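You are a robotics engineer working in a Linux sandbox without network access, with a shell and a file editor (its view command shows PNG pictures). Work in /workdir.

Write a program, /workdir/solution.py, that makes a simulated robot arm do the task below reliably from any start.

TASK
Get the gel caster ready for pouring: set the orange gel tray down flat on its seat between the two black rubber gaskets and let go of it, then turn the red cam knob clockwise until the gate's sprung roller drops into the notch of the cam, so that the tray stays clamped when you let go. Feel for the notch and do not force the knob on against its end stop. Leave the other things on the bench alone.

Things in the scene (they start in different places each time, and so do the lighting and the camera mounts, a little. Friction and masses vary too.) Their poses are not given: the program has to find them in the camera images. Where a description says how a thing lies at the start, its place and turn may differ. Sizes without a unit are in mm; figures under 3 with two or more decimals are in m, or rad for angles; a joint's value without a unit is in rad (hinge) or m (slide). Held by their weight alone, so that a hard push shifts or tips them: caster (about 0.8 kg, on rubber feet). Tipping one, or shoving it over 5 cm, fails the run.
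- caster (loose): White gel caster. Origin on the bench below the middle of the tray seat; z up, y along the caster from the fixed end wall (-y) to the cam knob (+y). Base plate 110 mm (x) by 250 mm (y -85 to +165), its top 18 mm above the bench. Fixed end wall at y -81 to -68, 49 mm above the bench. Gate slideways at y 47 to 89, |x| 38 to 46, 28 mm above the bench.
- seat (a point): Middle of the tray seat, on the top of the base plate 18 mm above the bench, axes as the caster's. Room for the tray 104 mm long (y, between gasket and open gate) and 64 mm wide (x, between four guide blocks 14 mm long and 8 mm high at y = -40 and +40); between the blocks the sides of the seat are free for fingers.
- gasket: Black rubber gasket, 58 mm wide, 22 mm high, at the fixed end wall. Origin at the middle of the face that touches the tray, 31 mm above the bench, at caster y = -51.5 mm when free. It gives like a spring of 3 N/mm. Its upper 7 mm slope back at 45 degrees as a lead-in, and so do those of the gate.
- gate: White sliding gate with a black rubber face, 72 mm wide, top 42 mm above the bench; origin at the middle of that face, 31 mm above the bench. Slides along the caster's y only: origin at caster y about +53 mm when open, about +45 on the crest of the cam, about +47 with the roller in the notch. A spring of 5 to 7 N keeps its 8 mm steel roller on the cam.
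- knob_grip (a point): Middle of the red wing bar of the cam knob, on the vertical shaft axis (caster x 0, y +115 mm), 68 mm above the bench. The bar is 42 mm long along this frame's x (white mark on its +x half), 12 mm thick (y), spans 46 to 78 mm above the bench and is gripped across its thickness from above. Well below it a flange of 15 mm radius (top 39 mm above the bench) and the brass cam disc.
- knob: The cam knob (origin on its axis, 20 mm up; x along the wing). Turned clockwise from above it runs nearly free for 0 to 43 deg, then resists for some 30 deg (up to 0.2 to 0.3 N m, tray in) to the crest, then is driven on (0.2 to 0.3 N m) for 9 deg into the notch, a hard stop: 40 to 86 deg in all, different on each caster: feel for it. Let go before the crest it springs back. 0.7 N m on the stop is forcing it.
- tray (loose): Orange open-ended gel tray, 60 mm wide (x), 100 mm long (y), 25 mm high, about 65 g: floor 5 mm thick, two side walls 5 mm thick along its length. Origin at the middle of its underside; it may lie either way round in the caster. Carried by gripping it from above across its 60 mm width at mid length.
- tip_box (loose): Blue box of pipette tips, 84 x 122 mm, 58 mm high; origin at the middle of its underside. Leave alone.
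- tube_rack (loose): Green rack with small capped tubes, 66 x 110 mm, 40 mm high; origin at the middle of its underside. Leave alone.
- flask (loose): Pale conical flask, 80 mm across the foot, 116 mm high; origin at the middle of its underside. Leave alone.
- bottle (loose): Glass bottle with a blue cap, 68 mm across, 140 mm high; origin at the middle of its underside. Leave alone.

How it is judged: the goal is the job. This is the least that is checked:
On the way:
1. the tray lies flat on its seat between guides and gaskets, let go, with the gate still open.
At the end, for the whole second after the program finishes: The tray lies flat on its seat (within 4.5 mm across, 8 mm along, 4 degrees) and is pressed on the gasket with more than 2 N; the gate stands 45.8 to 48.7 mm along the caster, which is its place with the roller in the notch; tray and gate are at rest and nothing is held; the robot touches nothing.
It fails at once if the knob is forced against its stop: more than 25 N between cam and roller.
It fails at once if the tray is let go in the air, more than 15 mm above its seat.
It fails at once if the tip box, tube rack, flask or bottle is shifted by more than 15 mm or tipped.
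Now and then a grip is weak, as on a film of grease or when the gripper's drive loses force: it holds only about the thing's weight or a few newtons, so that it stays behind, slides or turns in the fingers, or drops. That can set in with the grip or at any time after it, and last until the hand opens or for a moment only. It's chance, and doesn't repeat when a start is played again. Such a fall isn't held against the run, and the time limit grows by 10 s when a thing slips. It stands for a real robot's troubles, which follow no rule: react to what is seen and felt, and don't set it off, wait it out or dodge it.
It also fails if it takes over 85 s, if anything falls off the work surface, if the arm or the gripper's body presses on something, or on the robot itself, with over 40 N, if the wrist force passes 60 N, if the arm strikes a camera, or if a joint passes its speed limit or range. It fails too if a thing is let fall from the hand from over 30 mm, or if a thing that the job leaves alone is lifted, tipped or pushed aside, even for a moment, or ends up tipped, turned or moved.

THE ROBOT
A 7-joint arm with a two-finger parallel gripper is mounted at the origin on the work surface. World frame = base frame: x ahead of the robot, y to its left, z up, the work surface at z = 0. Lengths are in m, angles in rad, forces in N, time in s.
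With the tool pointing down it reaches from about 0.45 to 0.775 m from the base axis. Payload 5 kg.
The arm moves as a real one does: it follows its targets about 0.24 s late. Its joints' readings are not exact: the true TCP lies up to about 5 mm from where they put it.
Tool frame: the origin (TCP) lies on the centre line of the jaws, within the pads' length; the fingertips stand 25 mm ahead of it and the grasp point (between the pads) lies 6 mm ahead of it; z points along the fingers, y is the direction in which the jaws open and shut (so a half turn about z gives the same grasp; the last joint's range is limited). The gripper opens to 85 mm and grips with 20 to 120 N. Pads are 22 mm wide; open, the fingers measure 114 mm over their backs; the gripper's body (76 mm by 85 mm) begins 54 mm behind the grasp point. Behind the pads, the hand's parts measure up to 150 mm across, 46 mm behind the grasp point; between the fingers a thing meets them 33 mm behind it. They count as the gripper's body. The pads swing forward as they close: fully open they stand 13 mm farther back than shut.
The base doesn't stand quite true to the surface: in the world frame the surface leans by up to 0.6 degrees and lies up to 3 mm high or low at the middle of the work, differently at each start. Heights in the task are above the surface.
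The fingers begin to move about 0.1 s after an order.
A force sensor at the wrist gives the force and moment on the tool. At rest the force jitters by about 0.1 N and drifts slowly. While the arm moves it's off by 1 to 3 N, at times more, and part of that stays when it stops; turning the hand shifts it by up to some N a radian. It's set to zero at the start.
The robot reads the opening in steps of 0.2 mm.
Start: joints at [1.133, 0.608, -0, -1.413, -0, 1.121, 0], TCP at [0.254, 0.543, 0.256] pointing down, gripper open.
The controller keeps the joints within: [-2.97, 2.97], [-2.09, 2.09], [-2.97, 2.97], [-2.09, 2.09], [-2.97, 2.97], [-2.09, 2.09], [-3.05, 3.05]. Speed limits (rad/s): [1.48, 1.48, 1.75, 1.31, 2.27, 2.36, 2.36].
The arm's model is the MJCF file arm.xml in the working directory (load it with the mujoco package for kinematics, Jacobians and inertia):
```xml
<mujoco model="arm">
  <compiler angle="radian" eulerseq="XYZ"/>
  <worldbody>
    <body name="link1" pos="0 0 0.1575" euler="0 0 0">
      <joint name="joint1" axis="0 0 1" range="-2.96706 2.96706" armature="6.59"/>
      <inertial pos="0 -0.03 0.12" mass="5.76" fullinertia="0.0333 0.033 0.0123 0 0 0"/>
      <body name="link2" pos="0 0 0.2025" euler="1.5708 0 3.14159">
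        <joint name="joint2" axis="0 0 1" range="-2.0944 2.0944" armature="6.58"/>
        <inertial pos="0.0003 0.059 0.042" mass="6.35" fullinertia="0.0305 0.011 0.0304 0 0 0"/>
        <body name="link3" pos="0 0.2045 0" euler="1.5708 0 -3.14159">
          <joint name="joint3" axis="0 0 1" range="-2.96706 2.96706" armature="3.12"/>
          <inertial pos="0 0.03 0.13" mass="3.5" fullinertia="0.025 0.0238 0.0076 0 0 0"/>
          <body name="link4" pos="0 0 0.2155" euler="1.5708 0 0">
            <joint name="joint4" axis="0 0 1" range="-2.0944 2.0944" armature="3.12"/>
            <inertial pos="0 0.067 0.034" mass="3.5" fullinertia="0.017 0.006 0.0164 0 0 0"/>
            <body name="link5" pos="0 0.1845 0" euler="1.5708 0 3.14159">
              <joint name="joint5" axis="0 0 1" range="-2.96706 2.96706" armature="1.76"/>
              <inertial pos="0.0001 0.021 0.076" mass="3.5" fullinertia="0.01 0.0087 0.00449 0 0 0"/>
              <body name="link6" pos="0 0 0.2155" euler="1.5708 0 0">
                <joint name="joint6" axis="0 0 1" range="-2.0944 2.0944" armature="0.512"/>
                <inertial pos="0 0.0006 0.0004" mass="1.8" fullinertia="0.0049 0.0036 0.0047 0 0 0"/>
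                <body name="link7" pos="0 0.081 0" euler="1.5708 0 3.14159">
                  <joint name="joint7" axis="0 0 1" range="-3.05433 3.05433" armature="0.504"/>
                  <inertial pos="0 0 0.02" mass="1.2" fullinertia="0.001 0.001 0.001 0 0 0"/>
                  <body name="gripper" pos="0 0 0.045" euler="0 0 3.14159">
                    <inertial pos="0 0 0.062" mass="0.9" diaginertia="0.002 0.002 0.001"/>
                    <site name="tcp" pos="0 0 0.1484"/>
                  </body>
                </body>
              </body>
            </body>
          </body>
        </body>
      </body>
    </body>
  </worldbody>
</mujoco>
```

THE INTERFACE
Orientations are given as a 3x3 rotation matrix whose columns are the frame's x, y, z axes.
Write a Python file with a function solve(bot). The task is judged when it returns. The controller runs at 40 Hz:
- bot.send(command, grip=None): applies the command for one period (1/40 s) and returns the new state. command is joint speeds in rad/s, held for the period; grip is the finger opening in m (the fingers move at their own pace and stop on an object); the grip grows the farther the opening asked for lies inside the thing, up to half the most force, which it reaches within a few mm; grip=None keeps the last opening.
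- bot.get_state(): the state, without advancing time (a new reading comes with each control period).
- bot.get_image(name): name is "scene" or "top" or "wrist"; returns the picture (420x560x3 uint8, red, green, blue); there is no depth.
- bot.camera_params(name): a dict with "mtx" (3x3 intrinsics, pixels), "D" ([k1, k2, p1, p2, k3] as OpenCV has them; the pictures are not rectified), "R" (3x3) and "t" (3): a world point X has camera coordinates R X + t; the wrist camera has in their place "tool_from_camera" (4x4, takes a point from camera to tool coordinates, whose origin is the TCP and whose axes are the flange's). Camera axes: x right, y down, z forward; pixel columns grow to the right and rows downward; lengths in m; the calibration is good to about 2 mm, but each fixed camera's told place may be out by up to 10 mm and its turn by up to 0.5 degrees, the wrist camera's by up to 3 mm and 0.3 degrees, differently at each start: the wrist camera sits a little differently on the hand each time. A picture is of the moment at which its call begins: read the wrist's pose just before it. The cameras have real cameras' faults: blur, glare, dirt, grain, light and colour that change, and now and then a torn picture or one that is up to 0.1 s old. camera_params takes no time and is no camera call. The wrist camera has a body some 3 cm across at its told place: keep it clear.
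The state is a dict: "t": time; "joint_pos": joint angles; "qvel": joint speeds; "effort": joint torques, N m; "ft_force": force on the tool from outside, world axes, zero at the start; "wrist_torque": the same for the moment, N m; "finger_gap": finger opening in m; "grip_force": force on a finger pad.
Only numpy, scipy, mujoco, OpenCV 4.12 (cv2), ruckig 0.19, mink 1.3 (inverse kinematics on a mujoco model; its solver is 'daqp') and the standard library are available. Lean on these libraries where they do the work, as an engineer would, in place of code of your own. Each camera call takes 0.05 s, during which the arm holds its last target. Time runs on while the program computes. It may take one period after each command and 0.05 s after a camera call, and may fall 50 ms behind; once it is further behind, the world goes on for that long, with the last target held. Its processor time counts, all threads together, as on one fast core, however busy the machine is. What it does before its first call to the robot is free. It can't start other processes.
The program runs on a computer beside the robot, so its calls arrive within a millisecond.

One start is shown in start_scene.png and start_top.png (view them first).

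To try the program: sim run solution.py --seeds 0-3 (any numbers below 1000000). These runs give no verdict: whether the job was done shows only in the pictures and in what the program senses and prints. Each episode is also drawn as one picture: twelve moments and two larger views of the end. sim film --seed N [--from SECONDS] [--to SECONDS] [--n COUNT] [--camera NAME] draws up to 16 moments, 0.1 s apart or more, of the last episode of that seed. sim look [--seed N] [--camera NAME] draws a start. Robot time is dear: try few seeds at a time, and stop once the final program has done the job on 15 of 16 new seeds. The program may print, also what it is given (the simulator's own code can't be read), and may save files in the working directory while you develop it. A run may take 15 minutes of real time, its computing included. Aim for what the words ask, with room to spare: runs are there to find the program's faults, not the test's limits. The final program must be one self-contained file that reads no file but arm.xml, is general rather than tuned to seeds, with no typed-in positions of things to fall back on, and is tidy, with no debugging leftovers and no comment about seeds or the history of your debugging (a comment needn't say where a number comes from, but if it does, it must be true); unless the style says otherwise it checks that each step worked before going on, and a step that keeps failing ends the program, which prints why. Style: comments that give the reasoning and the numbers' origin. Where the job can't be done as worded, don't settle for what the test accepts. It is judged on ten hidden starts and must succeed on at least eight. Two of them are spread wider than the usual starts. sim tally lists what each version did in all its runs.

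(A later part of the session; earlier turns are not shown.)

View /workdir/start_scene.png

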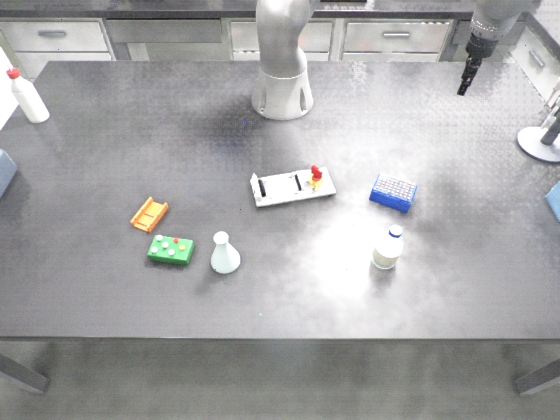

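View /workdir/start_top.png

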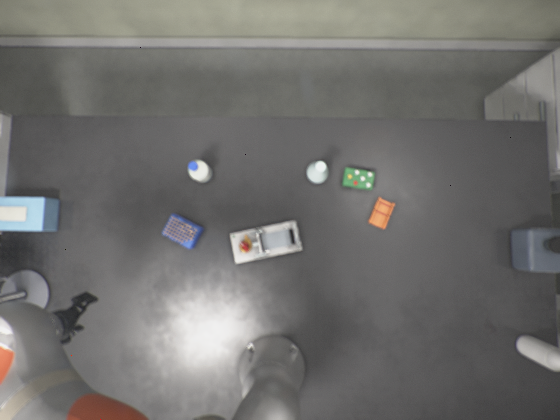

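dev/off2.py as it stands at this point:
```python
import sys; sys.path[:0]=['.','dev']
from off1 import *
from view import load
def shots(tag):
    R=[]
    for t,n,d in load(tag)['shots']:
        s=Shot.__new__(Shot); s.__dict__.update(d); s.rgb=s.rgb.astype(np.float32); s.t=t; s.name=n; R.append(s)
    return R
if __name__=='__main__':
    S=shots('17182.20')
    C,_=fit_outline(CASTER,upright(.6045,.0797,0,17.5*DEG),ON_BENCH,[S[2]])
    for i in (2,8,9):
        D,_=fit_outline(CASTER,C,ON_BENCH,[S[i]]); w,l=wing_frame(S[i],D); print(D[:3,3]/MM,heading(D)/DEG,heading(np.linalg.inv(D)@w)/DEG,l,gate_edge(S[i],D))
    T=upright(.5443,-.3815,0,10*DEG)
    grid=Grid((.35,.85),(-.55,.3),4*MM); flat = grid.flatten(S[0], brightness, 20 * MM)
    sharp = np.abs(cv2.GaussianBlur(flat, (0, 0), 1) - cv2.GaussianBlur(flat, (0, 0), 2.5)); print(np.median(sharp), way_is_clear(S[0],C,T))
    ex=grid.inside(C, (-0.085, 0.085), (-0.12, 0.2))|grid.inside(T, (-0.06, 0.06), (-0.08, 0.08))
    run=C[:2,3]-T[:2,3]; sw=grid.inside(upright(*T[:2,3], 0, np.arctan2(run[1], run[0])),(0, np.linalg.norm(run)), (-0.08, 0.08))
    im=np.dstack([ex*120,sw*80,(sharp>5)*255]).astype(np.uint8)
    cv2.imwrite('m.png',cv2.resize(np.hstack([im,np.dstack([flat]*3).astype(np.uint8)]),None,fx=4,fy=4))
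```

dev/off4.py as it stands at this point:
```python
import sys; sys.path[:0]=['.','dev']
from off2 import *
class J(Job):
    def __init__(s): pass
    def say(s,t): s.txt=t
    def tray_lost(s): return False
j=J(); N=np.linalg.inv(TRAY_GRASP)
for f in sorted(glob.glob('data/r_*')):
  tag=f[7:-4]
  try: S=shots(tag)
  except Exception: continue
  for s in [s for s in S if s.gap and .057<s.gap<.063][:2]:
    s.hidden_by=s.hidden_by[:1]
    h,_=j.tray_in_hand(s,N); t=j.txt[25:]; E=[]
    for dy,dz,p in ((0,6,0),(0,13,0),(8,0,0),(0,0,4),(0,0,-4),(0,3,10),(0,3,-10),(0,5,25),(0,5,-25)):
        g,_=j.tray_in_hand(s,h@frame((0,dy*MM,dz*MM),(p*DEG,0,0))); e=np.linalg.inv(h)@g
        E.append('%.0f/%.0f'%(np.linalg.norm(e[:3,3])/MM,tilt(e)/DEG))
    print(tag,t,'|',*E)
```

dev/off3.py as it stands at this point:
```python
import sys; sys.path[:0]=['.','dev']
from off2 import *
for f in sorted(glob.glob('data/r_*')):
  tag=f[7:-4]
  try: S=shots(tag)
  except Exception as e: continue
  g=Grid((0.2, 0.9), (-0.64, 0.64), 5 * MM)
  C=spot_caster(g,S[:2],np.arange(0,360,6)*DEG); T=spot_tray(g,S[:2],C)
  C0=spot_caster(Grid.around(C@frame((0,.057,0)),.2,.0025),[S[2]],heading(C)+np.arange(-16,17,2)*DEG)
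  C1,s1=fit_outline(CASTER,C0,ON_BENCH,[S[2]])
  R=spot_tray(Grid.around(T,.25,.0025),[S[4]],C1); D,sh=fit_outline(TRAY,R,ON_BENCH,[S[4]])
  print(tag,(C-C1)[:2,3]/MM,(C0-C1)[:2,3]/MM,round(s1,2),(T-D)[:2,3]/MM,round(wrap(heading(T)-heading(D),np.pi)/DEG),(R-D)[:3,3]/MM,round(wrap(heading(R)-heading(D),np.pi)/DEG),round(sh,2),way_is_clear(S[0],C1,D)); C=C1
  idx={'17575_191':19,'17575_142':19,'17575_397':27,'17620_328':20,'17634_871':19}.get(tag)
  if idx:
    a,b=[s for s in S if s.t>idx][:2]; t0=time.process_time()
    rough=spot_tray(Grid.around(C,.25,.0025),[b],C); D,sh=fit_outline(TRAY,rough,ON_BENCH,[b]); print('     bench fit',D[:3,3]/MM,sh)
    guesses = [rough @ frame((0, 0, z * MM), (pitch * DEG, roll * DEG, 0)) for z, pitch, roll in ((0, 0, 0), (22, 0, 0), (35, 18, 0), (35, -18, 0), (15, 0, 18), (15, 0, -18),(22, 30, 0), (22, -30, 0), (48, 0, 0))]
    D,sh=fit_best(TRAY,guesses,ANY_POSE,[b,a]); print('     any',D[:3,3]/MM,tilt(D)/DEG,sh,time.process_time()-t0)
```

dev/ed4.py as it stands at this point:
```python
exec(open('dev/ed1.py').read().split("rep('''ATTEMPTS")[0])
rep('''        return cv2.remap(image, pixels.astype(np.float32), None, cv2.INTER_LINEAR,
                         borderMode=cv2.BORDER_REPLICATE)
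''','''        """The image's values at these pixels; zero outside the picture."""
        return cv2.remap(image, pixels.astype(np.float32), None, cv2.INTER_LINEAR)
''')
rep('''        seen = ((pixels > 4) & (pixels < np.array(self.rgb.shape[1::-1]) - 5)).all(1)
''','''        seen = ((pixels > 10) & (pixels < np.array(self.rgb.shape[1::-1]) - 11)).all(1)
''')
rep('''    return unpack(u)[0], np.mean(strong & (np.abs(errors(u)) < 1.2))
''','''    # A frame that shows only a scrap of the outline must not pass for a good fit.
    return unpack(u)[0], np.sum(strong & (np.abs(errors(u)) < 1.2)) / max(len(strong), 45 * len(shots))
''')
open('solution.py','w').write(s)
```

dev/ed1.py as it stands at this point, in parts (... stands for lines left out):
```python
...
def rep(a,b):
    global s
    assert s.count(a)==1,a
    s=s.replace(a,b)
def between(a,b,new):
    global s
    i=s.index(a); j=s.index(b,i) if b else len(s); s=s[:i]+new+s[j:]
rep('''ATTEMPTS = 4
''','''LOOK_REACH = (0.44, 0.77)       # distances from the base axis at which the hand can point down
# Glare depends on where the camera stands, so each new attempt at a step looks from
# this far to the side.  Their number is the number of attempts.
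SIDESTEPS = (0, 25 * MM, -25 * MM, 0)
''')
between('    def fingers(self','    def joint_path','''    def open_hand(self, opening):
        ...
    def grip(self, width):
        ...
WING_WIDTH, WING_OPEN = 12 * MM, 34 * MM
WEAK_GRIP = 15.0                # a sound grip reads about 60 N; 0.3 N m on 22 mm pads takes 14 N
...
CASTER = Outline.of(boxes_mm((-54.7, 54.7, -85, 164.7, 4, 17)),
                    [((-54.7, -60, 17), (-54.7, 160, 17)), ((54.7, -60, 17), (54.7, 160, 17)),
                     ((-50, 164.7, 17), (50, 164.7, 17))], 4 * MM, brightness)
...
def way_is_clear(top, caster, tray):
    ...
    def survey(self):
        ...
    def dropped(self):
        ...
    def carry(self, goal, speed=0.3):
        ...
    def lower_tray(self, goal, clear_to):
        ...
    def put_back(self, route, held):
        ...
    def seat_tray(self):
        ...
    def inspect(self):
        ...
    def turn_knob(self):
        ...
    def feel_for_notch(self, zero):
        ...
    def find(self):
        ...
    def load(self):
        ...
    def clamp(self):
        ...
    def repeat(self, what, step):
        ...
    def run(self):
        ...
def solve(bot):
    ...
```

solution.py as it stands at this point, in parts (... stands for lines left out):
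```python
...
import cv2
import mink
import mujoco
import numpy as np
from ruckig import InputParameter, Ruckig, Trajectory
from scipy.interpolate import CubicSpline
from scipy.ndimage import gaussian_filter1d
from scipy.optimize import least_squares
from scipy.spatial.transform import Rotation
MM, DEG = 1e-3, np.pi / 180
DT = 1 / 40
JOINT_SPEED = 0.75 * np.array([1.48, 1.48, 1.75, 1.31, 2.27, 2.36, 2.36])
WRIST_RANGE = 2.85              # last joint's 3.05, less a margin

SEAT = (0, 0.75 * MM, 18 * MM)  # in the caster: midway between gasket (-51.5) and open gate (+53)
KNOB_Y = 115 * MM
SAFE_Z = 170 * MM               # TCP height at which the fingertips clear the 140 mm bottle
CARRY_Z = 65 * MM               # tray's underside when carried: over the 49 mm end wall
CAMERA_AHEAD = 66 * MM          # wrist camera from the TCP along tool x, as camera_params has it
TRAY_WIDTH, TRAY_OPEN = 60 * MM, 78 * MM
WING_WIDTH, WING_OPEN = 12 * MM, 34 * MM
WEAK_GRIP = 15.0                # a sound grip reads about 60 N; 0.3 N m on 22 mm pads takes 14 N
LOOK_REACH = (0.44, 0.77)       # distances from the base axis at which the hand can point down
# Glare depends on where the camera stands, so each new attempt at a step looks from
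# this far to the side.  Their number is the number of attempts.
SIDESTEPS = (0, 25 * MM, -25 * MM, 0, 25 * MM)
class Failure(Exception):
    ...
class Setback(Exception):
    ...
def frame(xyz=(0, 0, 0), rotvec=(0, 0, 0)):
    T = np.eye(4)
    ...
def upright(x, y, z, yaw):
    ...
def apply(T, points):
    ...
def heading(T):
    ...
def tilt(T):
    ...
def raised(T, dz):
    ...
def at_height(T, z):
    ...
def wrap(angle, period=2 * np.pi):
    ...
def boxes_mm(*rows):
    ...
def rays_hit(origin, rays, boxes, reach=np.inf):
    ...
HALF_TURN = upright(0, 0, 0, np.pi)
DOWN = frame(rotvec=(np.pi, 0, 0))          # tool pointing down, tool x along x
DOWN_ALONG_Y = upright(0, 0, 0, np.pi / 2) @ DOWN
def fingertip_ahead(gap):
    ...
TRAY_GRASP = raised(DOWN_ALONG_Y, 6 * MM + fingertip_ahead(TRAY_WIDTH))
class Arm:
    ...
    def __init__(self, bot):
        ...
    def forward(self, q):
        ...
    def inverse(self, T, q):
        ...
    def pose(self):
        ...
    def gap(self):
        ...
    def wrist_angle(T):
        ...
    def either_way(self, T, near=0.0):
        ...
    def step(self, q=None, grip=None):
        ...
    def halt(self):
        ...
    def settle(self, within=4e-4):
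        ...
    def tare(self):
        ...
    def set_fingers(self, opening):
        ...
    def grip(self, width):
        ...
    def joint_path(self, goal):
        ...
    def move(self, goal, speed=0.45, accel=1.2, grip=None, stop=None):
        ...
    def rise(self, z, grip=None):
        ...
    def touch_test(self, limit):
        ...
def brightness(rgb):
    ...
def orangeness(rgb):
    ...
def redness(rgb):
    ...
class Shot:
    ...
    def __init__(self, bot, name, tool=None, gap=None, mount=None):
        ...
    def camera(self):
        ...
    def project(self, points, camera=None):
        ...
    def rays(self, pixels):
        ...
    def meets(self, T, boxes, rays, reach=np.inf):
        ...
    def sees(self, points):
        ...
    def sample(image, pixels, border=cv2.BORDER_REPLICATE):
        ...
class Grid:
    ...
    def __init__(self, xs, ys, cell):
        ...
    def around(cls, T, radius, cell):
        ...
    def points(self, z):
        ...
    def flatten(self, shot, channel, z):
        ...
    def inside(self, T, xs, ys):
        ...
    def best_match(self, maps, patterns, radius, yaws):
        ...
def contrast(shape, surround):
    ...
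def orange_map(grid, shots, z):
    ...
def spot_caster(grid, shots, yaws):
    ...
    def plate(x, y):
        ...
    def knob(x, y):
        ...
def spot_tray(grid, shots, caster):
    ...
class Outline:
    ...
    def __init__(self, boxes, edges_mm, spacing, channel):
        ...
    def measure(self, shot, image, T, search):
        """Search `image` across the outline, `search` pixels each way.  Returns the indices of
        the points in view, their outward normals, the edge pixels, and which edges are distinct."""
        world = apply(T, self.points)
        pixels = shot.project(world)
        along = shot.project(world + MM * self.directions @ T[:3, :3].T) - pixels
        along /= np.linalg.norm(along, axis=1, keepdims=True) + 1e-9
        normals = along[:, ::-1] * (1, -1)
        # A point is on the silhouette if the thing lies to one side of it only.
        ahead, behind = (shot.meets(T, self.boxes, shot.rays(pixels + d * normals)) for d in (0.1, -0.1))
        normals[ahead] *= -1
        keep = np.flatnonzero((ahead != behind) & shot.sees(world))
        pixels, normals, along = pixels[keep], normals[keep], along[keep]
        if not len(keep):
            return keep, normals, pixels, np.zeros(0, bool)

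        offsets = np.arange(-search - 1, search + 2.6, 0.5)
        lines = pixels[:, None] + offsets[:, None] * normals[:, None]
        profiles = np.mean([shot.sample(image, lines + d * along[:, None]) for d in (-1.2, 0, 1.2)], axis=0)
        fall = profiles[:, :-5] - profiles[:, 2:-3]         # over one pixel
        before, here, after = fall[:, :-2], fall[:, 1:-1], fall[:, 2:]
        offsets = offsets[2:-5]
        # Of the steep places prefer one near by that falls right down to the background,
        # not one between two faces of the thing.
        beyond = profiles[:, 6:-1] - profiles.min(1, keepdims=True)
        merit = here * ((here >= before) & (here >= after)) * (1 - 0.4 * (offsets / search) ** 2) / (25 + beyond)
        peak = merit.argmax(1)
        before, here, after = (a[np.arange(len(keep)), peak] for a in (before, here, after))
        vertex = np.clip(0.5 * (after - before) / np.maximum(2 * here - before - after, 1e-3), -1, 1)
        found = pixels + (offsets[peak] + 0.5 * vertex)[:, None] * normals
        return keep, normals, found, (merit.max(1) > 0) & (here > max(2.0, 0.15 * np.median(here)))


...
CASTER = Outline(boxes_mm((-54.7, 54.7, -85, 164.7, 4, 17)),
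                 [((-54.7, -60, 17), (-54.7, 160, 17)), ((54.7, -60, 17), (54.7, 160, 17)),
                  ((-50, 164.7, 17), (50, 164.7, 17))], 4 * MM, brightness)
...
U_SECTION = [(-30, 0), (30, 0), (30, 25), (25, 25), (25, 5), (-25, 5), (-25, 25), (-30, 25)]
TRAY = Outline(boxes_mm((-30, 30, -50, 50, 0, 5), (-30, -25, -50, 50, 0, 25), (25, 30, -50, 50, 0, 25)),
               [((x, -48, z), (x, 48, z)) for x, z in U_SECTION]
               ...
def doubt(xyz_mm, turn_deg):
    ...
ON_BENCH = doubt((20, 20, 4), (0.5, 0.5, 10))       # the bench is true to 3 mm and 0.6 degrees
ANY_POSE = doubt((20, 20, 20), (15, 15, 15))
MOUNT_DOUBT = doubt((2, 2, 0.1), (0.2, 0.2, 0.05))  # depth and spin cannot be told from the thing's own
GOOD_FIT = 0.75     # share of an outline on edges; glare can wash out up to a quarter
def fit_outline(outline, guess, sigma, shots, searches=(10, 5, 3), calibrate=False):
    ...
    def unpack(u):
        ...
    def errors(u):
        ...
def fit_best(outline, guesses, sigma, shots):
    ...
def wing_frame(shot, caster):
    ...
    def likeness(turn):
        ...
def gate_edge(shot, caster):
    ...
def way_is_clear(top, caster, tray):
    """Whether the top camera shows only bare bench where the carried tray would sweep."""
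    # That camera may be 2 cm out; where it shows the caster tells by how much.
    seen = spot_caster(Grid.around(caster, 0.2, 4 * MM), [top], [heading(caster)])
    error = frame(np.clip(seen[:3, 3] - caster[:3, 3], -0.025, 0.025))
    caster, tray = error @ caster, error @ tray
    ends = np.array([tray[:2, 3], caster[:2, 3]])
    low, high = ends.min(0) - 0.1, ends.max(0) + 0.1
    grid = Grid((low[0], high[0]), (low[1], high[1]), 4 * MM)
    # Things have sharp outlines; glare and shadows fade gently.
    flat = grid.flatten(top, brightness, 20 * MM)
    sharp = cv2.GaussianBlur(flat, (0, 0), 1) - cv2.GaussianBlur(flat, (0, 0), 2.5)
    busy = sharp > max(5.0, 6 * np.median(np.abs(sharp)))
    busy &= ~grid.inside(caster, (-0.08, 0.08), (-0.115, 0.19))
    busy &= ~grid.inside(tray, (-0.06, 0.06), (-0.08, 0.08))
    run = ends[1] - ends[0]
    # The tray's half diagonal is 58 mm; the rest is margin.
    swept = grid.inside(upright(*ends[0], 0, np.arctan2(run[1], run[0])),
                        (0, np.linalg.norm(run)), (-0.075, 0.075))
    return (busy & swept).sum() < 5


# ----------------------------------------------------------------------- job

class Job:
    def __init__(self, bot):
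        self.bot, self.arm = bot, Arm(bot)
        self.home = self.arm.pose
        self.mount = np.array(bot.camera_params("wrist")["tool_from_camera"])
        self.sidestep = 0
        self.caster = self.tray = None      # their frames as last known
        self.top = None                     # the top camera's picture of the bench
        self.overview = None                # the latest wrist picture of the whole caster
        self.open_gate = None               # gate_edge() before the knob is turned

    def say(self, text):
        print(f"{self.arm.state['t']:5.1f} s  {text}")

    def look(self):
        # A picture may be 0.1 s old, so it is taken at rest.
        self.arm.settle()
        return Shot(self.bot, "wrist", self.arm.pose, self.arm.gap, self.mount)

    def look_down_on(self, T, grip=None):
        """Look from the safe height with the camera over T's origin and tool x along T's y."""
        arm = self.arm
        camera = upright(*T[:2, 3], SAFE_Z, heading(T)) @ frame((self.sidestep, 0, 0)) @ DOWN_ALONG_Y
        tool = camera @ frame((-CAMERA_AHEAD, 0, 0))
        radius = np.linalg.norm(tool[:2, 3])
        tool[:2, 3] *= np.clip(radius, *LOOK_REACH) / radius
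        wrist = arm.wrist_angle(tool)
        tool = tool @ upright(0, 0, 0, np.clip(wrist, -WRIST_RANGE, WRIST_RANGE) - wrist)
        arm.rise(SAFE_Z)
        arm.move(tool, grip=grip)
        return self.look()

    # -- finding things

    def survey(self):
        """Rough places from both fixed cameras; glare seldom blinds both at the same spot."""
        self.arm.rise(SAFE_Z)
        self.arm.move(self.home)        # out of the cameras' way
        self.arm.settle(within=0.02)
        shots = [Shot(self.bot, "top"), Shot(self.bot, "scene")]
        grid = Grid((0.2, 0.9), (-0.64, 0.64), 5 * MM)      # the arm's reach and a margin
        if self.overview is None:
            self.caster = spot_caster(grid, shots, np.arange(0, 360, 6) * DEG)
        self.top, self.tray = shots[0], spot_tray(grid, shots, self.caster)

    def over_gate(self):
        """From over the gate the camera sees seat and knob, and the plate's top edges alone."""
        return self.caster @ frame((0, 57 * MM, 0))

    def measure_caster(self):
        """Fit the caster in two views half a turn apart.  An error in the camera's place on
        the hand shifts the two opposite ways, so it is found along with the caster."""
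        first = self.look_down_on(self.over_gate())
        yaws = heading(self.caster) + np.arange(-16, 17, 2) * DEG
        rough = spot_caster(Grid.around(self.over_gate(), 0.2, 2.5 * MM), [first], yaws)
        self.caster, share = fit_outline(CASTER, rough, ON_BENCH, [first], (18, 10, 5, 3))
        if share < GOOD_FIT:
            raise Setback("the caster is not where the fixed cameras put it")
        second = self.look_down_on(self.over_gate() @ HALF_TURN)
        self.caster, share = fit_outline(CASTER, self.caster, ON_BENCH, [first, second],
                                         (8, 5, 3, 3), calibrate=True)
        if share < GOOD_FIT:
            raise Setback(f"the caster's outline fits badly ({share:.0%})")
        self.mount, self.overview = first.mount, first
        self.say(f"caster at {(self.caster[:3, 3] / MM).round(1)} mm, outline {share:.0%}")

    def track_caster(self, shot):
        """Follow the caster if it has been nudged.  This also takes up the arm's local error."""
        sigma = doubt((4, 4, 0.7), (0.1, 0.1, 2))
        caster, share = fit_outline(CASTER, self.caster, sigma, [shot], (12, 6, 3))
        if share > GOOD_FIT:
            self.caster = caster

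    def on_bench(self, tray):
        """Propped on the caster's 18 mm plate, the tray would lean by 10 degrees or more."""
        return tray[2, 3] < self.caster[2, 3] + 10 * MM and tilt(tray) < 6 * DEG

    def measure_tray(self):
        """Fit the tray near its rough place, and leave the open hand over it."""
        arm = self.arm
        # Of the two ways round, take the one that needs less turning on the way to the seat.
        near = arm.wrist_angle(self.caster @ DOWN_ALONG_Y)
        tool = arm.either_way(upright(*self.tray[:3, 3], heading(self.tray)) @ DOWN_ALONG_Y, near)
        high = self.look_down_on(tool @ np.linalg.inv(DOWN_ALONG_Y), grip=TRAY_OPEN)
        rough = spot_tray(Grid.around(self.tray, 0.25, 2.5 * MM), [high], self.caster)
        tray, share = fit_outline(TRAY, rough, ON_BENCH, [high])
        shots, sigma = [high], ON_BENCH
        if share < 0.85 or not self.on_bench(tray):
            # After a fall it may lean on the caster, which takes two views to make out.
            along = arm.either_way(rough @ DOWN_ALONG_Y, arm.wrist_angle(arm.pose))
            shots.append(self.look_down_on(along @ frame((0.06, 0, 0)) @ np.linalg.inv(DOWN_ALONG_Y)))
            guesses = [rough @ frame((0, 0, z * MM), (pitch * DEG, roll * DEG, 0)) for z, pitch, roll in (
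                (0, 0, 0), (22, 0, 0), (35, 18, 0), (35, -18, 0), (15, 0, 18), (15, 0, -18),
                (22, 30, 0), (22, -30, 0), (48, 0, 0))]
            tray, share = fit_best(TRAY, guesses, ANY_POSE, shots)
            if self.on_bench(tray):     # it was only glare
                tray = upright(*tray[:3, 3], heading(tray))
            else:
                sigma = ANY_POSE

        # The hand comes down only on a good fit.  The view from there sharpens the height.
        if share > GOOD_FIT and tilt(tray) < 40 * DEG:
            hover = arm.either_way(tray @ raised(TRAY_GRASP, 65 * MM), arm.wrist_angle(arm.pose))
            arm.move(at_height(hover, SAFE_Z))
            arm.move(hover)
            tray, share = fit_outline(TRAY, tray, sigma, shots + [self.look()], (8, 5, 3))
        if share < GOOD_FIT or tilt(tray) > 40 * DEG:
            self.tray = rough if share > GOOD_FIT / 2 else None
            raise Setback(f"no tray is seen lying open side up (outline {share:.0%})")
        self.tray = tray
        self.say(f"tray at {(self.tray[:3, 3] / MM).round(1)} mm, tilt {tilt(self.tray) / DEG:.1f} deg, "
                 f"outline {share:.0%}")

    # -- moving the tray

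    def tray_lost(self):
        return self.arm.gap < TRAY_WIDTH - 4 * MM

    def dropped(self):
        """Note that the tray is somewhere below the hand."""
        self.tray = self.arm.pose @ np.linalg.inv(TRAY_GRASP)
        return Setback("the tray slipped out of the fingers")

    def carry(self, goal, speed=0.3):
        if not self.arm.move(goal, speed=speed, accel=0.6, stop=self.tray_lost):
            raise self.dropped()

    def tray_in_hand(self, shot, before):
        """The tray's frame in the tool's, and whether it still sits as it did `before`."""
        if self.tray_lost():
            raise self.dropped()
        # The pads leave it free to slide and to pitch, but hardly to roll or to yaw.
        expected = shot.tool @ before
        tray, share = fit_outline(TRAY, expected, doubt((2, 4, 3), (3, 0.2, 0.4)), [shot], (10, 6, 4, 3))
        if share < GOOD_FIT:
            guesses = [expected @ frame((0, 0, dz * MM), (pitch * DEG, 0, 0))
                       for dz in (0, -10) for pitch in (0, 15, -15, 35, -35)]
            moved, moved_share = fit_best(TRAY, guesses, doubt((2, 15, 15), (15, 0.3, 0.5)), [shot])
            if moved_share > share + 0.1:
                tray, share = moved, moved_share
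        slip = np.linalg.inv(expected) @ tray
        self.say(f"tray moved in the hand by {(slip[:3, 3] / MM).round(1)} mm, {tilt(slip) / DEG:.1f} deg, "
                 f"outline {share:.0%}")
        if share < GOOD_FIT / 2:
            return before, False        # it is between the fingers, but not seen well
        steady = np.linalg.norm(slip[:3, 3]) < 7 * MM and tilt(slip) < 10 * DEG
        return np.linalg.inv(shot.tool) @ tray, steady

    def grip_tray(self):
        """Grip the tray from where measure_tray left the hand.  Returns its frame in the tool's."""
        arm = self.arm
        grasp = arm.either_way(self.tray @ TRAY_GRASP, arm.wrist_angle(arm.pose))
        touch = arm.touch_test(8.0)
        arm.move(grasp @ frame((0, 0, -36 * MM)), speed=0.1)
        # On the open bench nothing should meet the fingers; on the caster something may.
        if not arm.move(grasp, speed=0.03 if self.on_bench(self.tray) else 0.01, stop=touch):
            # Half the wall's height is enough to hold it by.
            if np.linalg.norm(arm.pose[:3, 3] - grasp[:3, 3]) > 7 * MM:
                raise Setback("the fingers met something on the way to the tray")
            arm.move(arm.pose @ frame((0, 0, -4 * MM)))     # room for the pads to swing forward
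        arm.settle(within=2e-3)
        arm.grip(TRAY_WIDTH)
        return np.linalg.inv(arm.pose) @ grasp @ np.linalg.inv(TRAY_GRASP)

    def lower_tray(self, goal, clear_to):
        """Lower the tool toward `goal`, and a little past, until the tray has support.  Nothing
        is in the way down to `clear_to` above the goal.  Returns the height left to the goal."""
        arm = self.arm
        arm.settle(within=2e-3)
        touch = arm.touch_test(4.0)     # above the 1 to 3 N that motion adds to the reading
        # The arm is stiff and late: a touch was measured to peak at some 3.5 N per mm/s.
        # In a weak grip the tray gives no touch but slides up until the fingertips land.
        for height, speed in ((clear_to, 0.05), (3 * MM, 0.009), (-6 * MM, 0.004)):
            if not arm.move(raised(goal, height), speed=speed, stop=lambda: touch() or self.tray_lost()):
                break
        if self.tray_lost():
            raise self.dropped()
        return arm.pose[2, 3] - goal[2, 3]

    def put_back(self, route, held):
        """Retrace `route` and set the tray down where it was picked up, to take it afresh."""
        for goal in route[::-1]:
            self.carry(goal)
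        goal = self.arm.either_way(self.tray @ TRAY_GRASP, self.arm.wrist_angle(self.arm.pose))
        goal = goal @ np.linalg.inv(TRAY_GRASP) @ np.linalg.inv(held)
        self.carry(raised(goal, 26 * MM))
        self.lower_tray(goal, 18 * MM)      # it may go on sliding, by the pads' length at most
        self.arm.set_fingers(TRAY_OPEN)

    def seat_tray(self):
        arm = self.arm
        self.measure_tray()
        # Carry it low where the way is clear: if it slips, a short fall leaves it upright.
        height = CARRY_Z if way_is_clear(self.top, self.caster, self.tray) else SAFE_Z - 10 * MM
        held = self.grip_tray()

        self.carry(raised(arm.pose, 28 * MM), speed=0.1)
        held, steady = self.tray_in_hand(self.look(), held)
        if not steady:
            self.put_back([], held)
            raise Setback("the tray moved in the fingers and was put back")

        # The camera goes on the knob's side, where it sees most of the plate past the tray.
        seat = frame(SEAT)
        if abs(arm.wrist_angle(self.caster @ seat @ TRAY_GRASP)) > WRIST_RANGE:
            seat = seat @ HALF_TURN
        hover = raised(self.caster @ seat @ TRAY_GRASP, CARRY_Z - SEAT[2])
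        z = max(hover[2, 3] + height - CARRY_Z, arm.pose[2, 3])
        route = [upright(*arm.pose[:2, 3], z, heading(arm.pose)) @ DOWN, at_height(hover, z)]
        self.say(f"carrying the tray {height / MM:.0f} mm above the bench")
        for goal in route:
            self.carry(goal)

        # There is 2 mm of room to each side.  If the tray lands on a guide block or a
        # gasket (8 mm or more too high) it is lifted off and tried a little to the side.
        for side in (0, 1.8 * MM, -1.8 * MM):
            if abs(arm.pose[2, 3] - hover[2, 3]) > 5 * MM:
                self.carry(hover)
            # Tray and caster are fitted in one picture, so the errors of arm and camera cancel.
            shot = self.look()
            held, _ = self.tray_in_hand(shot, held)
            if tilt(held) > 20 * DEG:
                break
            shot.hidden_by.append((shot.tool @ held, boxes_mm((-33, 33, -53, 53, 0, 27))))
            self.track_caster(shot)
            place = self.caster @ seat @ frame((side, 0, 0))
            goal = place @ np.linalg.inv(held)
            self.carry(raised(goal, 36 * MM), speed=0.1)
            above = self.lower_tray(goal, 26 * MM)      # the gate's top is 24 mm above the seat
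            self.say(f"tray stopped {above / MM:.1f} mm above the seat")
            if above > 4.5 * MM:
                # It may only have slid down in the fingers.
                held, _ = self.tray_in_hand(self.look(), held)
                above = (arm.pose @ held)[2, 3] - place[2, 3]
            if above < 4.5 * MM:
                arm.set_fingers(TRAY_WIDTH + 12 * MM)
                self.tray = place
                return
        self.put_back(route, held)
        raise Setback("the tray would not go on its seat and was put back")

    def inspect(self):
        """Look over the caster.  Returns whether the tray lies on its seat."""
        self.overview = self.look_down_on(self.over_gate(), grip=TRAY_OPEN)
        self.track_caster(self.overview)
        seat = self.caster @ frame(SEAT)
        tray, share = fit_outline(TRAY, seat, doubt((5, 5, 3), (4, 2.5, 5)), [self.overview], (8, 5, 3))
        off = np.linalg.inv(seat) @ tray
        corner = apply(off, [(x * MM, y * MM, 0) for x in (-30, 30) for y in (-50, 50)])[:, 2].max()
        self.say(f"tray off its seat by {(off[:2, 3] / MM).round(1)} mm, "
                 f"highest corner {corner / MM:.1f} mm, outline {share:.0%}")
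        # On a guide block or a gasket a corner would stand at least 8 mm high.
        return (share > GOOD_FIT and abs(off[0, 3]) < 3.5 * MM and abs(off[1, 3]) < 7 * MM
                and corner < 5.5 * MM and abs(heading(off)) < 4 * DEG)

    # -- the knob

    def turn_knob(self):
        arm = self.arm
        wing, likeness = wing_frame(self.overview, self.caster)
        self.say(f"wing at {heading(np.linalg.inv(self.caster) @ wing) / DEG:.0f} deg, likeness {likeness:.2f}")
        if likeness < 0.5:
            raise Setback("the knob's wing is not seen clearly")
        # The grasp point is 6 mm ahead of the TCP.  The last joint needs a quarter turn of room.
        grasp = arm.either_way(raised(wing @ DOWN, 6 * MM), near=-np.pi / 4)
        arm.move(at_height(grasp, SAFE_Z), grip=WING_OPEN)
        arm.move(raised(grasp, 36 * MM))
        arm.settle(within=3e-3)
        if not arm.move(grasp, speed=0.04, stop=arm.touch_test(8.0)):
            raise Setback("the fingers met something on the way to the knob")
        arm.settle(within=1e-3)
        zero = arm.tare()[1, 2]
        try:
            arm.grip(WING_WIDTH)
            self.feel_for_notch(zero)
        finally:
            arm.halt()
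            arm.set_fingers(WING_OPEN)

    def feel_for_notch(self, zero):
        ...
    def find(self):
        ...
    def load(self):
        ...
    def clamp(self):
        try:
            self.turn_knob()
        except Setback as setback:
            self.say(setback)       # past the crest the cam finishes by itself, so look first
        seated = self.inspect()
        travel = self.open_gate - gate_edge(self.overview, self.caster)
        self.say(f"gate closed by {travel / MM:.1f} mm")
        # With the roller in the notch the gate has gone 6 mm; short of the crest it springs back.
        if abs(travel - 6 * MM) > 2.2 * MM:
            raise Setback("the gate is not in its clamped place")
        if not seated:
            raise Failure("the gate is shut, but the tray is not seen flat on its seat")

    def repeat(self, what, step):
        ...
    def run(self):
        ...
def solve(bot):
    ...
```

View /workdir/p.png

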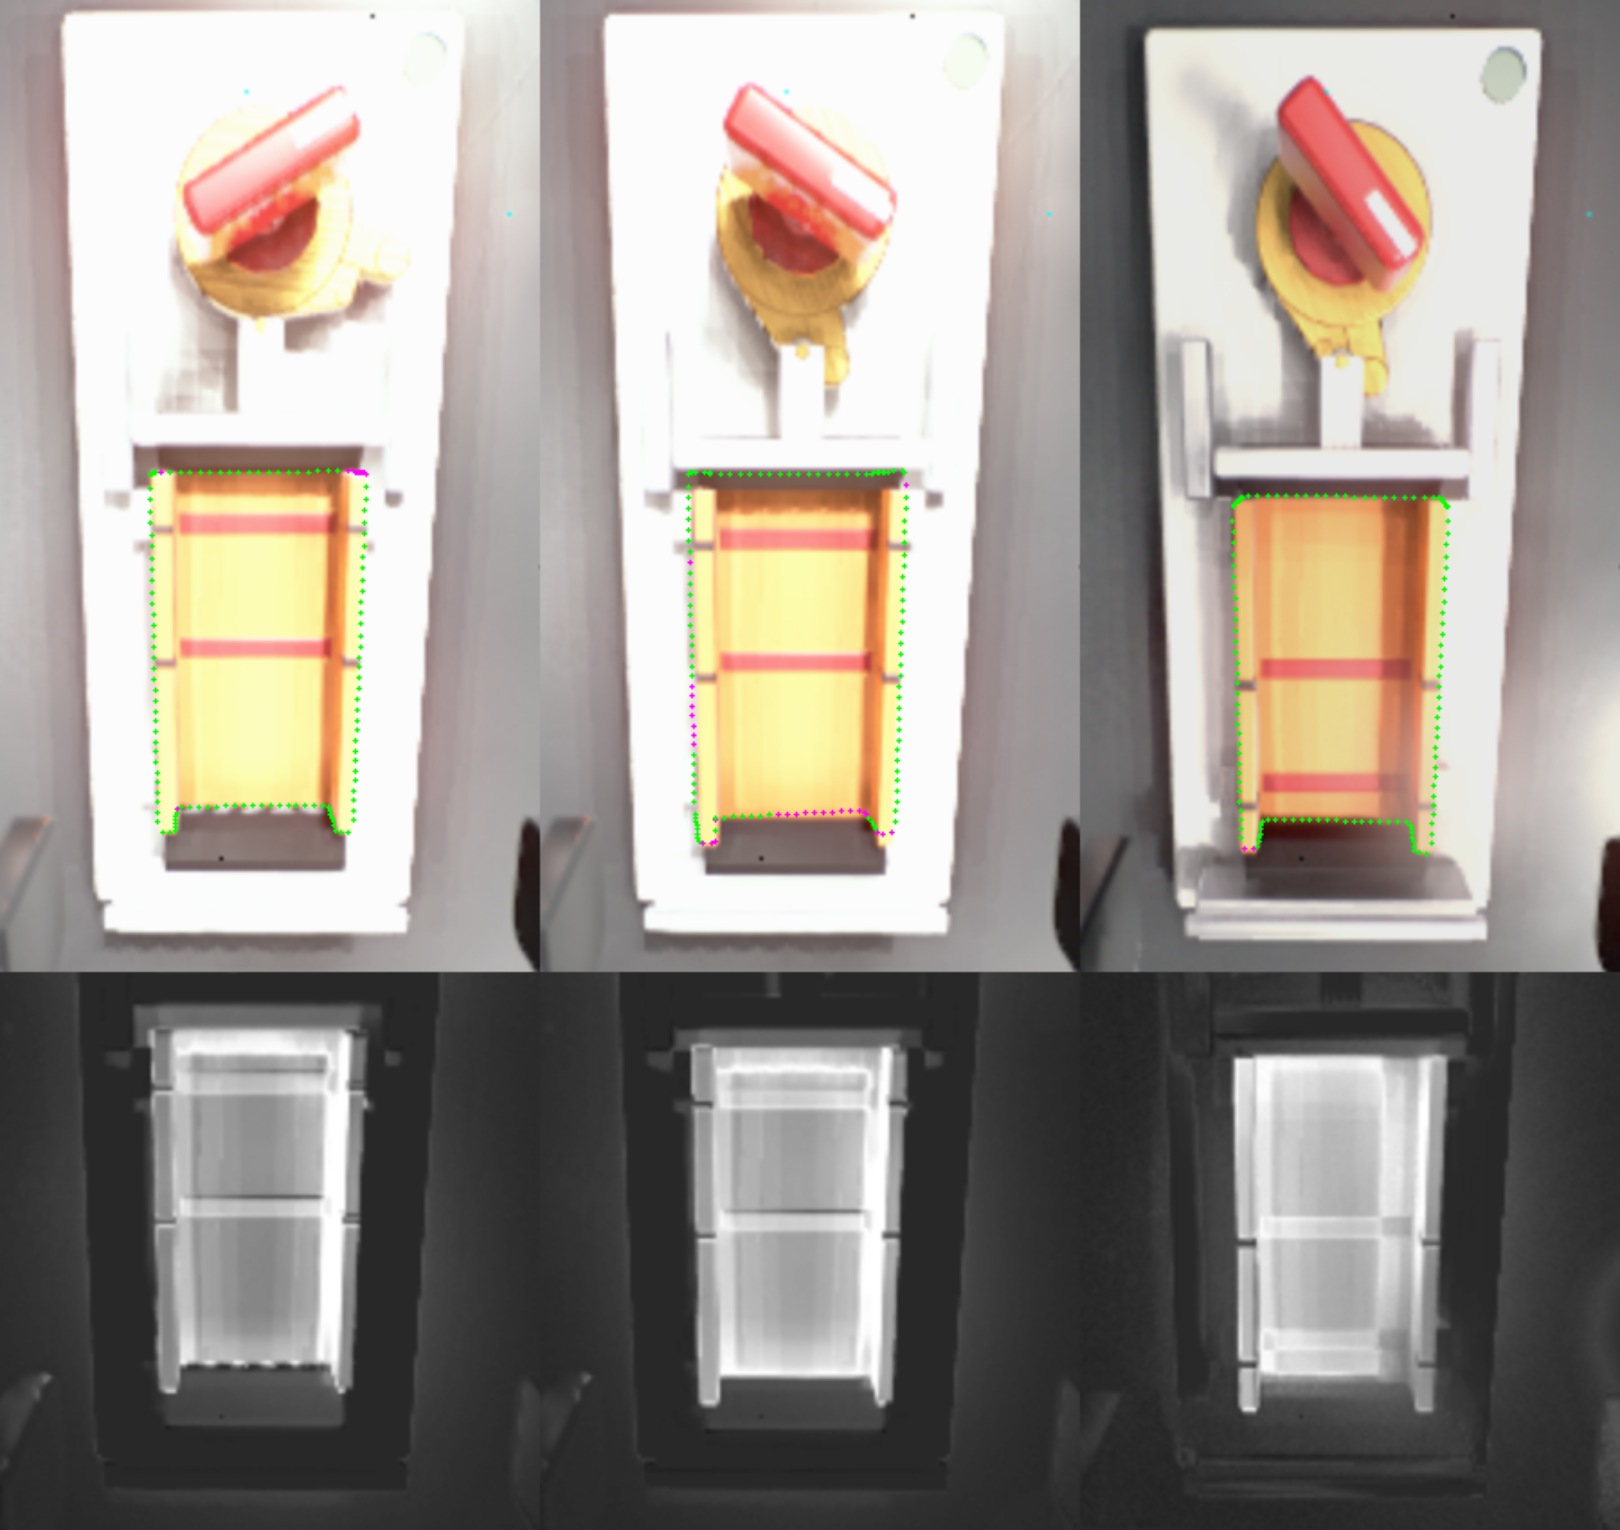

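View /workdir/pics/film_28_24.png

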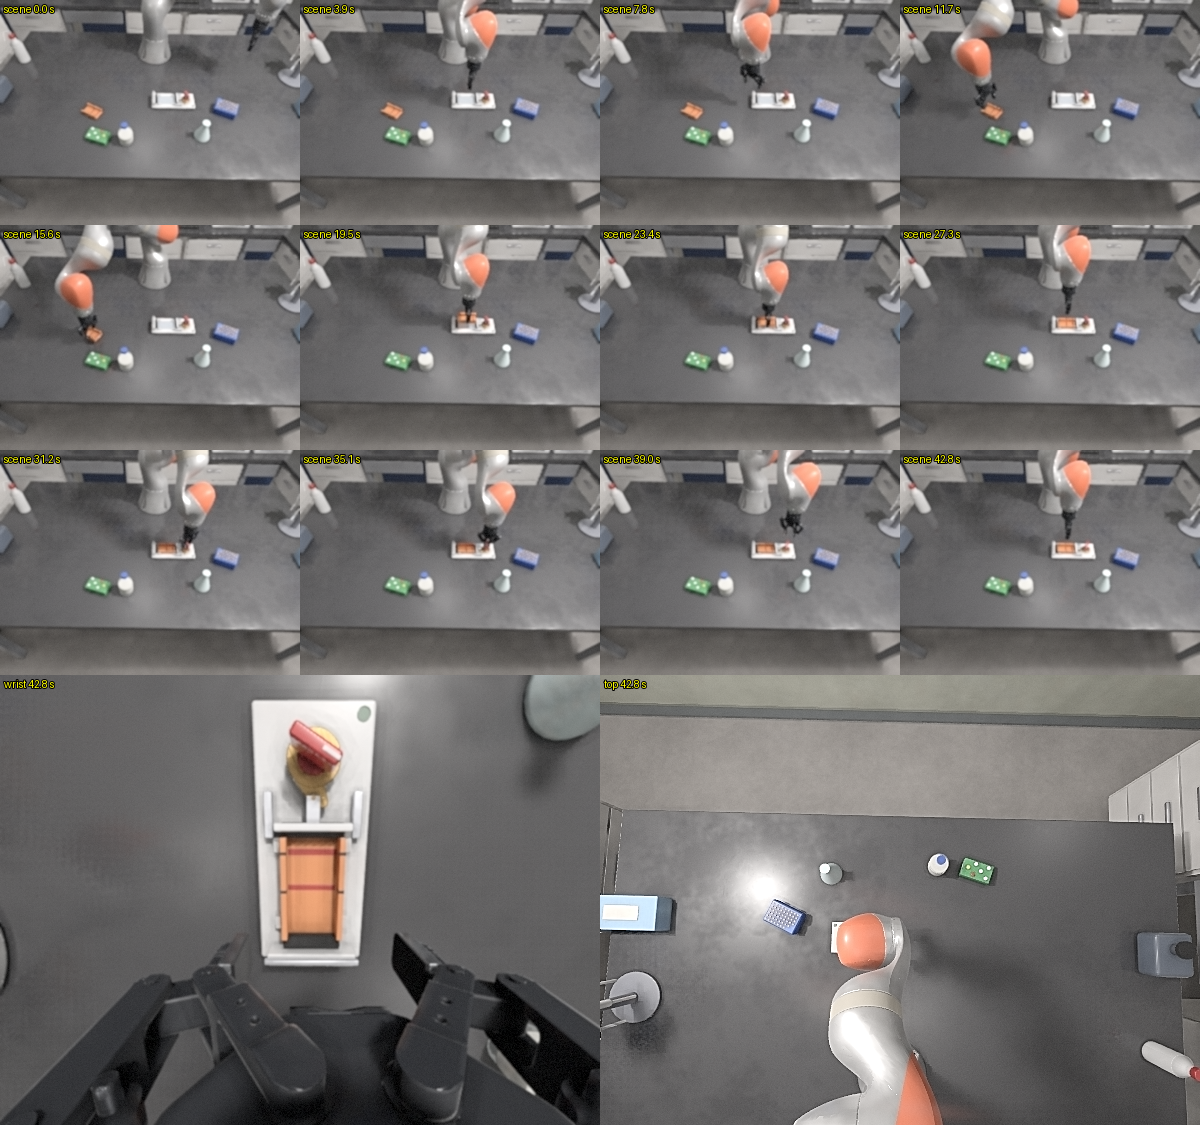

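```bash
cd /workdir; cat > dev/ed7.py <<'E'
exec(open('dev/ed1.py').read().split("rep('''ATTEMPTS")[0])
rep('(25 + beyond)','(50 + beyond)')
rep('''CARRY_Z = 65 * MM               # tray's underside when carried: over the 49 mm end wall
''','''CARRY_Z = 70 * MM               # tray's underside: clears the 49 mm end wall even if it slides
                                # down all 19 mm by which the pads overlap it
''')
between('    def inspect(self)','    # -- the knob','''    def seen_seated(self, shots, y):
        seat = self.caster @ frame(SEAT)
        tray, share = fit_outline(TRAY, seat @ frame((0, y, 0)), doubt((5, 5, 3), (4, 2.5, 5)), shots, (5, 4, 3))
        off = np.linalg.inv(seat) @ tray
        corner = apply(off, [(a * MM, b * MM, 0) for a in (-30, 30) for b in (-50, 50)])[:, 2].max()
        self.say(f"tray off its seat by {(off[:2, 3] / MM).round(1)} mm, "
                 f"highest corner {corner / MM:.1f} mm, outline {share:.0%}")
        # On a guide block or a gasket a corner would stand at least 8 mm high.
        return (share > GOOD_FIT and abs(off[0, 3]) < 3.5 * MM and abs(off[1, 3]) < 7 * MM
                and corner < 5.5 * MM and abs(heading(off)) < 4 * DEG)

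    def inspect(self, y=0.0):
        """Look over the caster.  Returns whether the tray lies on its seat, about `y` along it."""
        self.overview = self.look_down_on(self.over_gate(), grip=TRAY_OPEN)
        self.track_caster(self.overview)
        # One view can mislead in glare, so a no is checked with a second.
        return (self.seen_seated([self.overview], y)
                or self.seen_seated([self.overview, self.look_down_on(self.caster)], y))

''')
rep("        seated = self.inspect()\n","        seated = self.inspect(-3.75 * MM)       # the gate at +47 pushes the tray's middle to -3\n")
rep('likeness < 0.5:','likeness < 0.45:')
rep('''        if not self.arm.move(goal, speed=speed, accel=0.6, stop=self.tray_lost):
            raise self.dropped()
''','''        try:
            arrived = self.arm.move(goal, speed=speed, accel=0.6, stop=self.tray_lost)
        except Setback as setback:      # a new attempt would open the hand in the air
            raise Failure(f"cannot carry the tray: {setback}") from setback
        if not arrived:
            raise self.dropped()
''')
open('solution.py','w').write(s)
E
python3 dev/ed7.py; python3 - <<'E'
import sys; sys.path[:0]=['.','dev']
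from off2 import *
class J(Job):
    def __init__(s): pass
    def say(s,t): s.txt=t
j=J()
for f in sorted(glob.glob('data/r_*')):
  tag=f[7:-4]
  try: S=shots(tag)
  except Exception: continue
  for s in S[7:]:
    if abs(s.tool[2,3]-.17)>.003: continue
    C=spot_caster(Grid.around(s.camera,.2,.0025),[s],heading(s.tool)-np.pi/2+np.arange(-4,5,2)*DEG); C,sh=fit_outline(CASTER,C,ON_BENCH,[s],(18,10,5,3))
    if sh<.9 or abs(apply(np.linalg.inv(C),s.camera[:3,3])[1]-.057)>.015: continue
    j.caster=C; g=gate_edge(s,C); r=j.seen_seated([s],-3.75*MM if g<.056 else 0); print(tag,round(s.t),'gate %.1f'%(g/MM),r,j.txt[20:])
E
python3 dev/off4.py | cut -c1-70 | awk '{print}' | sort -t% -k1 | grep -v "100%"; python3 dev/off3.py | cut -c1-130 | tail -14
```

```text
17182.20 27 gate 59.5 True  [ 0.  -0.7] mm, highest corner 1.5 mm, outline 100%
17182.20 41 gate 54.0 True  [ 0.3 -3.9] mm, highest corner 0.5 mm, outline 100%
17393.80 28 gate 59.5 True  [0.1 0.2] mm, highest corner 2.7 mm, outline 99%
17393.80 43 gate 53.8 True  [ 0.2 -3.2] mm, highest corner 1.6 mm, outline 100%
17393.81 26 gate 59.5 True  [-0.2 -0.1] mm, highest corner 1.3 mm, outline 100%
17393.81 42 gate 53.8 True  [ 0.1 -3.3] mm, highest corner 0.5 mm, outline 100%
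17455.68 26 gate 59.2 True  [-0.1  0.1] mm, highest corner 1.8 mm, outline 100%
17455.68 39 gate 53.5 True  [-0.  -3.1] mm, highest corner 1.6 mm, outline 100%
17456.25 27 gate 59.2 True  [ 0.  -0.5] mm, highest corner 0.9 mm, outline 99%
17456.25 42 gate 53.5 True  [ 0.9 -2.7] mm, highest corner 4.8 mm, outline 99%
17575_142 21 gate 59.2 False  [-2.   3.3] mm, highest corner 6.3 mm, outline 32%
17575_191 20 gate 59.0 False  [-4.6  7. ] mm, highest corner -2.0 mm, outline 13%
17575_397 28 gate 59.8 False  [3.  3.4] mm, highest corner 4.0 mm, outline 25%
17575_397 52 gate 59.8 True  [-0.2 -0.2] mm, highest corner 1.8 mm, outline 100%
17575_397 66 gate 54.0 True  [ 0.2 -3.6] mm, highest corner 1.9 mm, outline 99%
17575_54 21 gate 59.0 True  [ 1.4 -2.2] mm, highest corner 2.3 mm, outline 99%
17575_54 35 gate 53.2 True  [ 1.6 -3.8] mm, highest corner 2.3 mm, outline 100%
17620_328 22 gate 59.5 False  [-1.7  0. ] mm, highest corner 9.3 mm, outline 100%
17620_328 41 gate 59.8 True  [-1.1 -0.3] mm, highest corner 1.5 mm, outline 100%
17620_328 56 gate 54.0 True  [-1.1 -3. ] mm, highest corner 1.6 mm, outline 100%
17634_871 21 gate 59.0 False  [ 1.8 -5.3] mm, highest corner 5.4 mm, outline 38%
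17827_191 20 gate 59.0 False  [-4.   7.6] mm, highest corner 2.7 mm, outline 26%
17827_191 42 gate 59.2 True  [-0.4  0.2] mm, highest corner 2.6 mm, outline 99%
17827_191 57 gate 53.2 True  [ 0.2 -3.5] mm, highest corner 0.3 mm, outline 100%
17828_142 21 gate 59.2 False  [-5.8  6.4] mm, highest corner 12.0 mm, outline 53%
17828_142 42 gate 59.2 True  [-0.1 -0.8] mm, highest corner 2.8 mm, outline 100%
17828_142 56 gate 53.5 True  [-0.1 -3.7] mm, highest corner 2.0 mm, outline 100%
17919_375 36 gate 59.2 True  [-0.3  0. ] mm, highest corner 1.5 mm, outline 100%
17919_375 49 gate 54.0 True  [ 0.1 -3.4] mm, highest corner 0.3 mm, outline 100%
17920_871 21 gate 59.0 False  [-0.2  0.1] mm, highest corner 9.3 mm, outline 33%
17920_871 43 gate 59.5 True  [ 0.1 -0.2] mm, highest corner 2.0 mm, outline 100%
17920_871 56 gate 54.0 True  [ 0.2 -3.2] mm, highest corner 2.6 mm, outline 100%
18034_232 28 gate 59.2 True  [-0.4  0.1] mm, highest corner 1.7 mm, outline 100%
18034_232 38 gate 59.0 True  [-0.5  0.3] mm, highest corner 2.5 mm, outline 100%
18034_232 51 gate 53.5 True  [-0.2 -3.3] mm, highest corner 1.3 mm, outline 100%
18034_625 24 gate 59.0 True  [-2.3 -1.8] mm, highest corner 2.3 mm, outline 96%
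18034_625 37 gate 53.5 True  [-2.1 -3. ] mm, highest corner 2.0 mm, outline 97%
18034_79 27 gate 59.8 True  [ 0.2 -0.2] mm, highest corner 1.3 mm, outline 100%
18034_79 41 gate 54.0 True  [ 0.4 -2.8] mm, highest corner 0.9 mm, outline 99%
18102_970 22 gate 59.0 True  [-2.1  0.3] mm, highest corner 2.0 mm, outline 100%
18102_970 35 gate 53.8 True  [-1.7 -3.2] mm, highest corner 1.2 mm, outline 100%
18324_941 27 gate 59.0 True  [-0.8  1.2] mm, highest corner 0.2 mm, outline 92%
18324_941 41 gate 53.8 True  [-0.4 -3.3] mm, highest corner 1.3 mm, outline 94%
18390_370 27 gate 59.0 True  [-0.5 -1. ] mm, highest corner 2.4 mm, outline 100%
18390_370 39 gate 53.5 True  [-0.1 -3.6] mm, highest corner 2.1 mm, outline 100%
18390_620 27 gate 58.8 True  [-0.3  0.7] mm, highest corner 0.5 mm, outline 100%
18390_620 40 gate 53.5 True  [-0.2 -3.3] mm, highest corner -0.6 mm, outline 100%
18390_862 29 gate 59.8 True  [-0.1 -0.5] mm, highest corner 1.8 mm, outline 100%
18390_862 44 gate 54.0 True  [-0.1 -3. ] mm, highest corner 2.3 mm, outline 91%
18390_888 26 gate 59.5 True  [-0.1 -0.1] mm, highest corner 2.3 mm, outline 100%
18390_888 40 gate 53.8 True  [ 0.  -3.2] mm, highest corner 1.1 mm, outline 100%
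17393.80  [0.2 0.2 0.8] mm, 0.1 deg, outline 95% | 1/0 0/0 0/0 1/1 0/0
17455.68  [ 0.4 -1.4 -2.7] mm, 0.6 deg, outline 88% | 0/0 1/1 0/0 1/1 
17456.25  [ 0.1  0.2 -0.2] mm, 0.3 deg, outline 98% | 0/0 1/1 0/0 0/1 
17575_397  [-0.   0.3  1.9] mm, 0.9 deg, outline 92% | 1/0 6/1 0/0 0/0
17620_328  [ 0.7 -0.  -0.9] mm, 2.5 deg, outline 80% | 1/2 2/2 1/2 0/0
17620_328  [0.3 0.5 0.2] mm, 0.2 deg, outline 97% | 0/0 1/0 0/0 0/0 0/
17634_871  [-0.3  0.6  0.6] mm, 0.2 deg, outline 98% | 0/0 1/0 0/0 0/0
17827_191  [-0.3  0.2  1.1] mm, 0.5 deg, outline 93% | 1/0 1/1 0/0 0/1
17828_142  [-0.2  0.7  1.7] mm, 0.4 deg, outline 98% | 0/0 1/0 0/0 0/0
17920_871  [-0.2  1.1  2.1] mm, 0.2 deg, outline 98% | 0/0 6/1 0/0 0/0
17920_871  [-0.3  0.4 -0.1] mm, 0.2 deg, outline 98% | 0/0 1/0 0/0 0/1
18034_232  [ 0.3 -0.4 -1. ] mm, 0.1 deg, outline 98% | 0/0 1/0 0/0 0/1
18034_625  [-0.4  0.3  1.2] mm, 0.3 deg, outline 98% | 0/0 1/0 10/1 0/
18034_79  [  0.1  -0.1 -14.4] mm, 0.8 deg, outline 98% | 1/0 0/0 2/0 2
18034_941  [ 0.4 -0.9 -1. ] mm, 0.7 deg, outline 79% | 0/0 1/1 0/0 0/1
18034_941  [-0.1  1.2  0.7] mm, 0.8 deg, outline 98% | 0/0 1/0 0/0 0/0
18102_970  [-0.2 -0.5 -0.6] mm, 0.1 deg, outline 97% | 0/0 1/1 0/0 0/1
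18324_941  [ 0.3 -1.3 -0.5] mm, 0.2 deg, outline 84% | 0/0 1/1 11/0 0/
18390_370  [ 0.2  0.5 -1.2] mm, 0.4 deg, outline 98% | 0/0 1/0 11/1 0/
18390_620  [ 0.7 -0.4 -1.3] mm, 0.4 deg, outline 91% | 0/0 1/0 0/0 0/0
18390_862  [-0.4  0.4 -0.1] mm, 0.0 deg, outline 91% | 0/0 0/0 0/0 0/1
18390_862  [-0.8  0.6  0.8] mm, 0.1 deg, outline 92% | 0/0 0/0 0/0 0/0
18390_888  [-0.   0.1 -0. ] mm, 0.4 deg, outline 91% | 0/0 1/1 9/0 0/0
18390_888  [-0.2  0.2  0.5] mm, 0.7 deg, outline 97% | 0/0 1/0 0/0 0/0
17827_191 [-2.98 -0.5 ] [0.48 1.19] 1.0 [-5.36 -3.47] -1 [ 0.83 -0.14 -4.2 ] -1 0.99 True
17828_142 [-12.75   6.96] [0.71 1.15] 1.0 [-10.97  13.96] 0 [ 1.42  0.01 -0.16] 0 1.0 True
17919_375 [-4.13  3.92] [-0.09 -1.89] 1.0 [-4.17 11.96] 7 [-0.9  -0.9  -1.82] 0 1.0 True
17920_871 [ 1.39 11.43] [1.5  0.64] 1.0 [-4.32  1.58] 1 [ 1.    0.37 -3.7 ] 0 1.0 True
18034_232 [-3.23  1.55] [0.23 0.73] 1.0 [1.66 2.61] 2 [-0.37 -0.47 -2.53] 0 1.0 True
18034_625 [-4.7   1.43] [0.42 3.14] 1.0 [-2.96 10.05] -2 [-1.12 -4.    4.23] 1 0.71 True
18034_79 [-13.66   9.18] [ 0.38 -1.63] 1.0 [ 6.2  14.64] -1 [ 1.03  0.77 -3.97] 2 1.0 True
18034_941 [ 1.87 11.38] [-1.59 -6.94] 1.0 [ 4.63 12.16] -4 [ 0.29 -0.78  0.33] 0 0.96 True
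18102_970 [9.24 5.47] [0.2  2.15] 1.0 [ 6.79 -1.98] 0 [-0.72 -1.44  0.62] 0 0.99 True
18324_941 [ 1.88 11.12] [-1.57 -7.19] 1.0 [ 4.49 11.94] -4 [ 0.3  -1.22  0.26] -1 0.98 True
18390_370 [-5.    8.45] [0.96 0.13] 0.99 [-1.33 20.06] 1 [ 0.59 -0.52 -2.42] 0 1.0 True
18390_620 [-1.51  1.56] [0.03 0.75] 1.0 [-4.46  1.87] 1 [ 0.27 -0.44 -2.53] 0 1.0 True
18390_862 [-2.14  2.62] [-1.18 -0.69] 1.0 [11.91  8.22] 2 [ 0.83 -0.41 -0.01] 2 1.0 True
18390_888 [-3.66  3.49] [ 0.69 -0.75] 1.0 [0.1 6.4] 1 [ 0.39 -1.02 -1.66] -1 1.0 True
```

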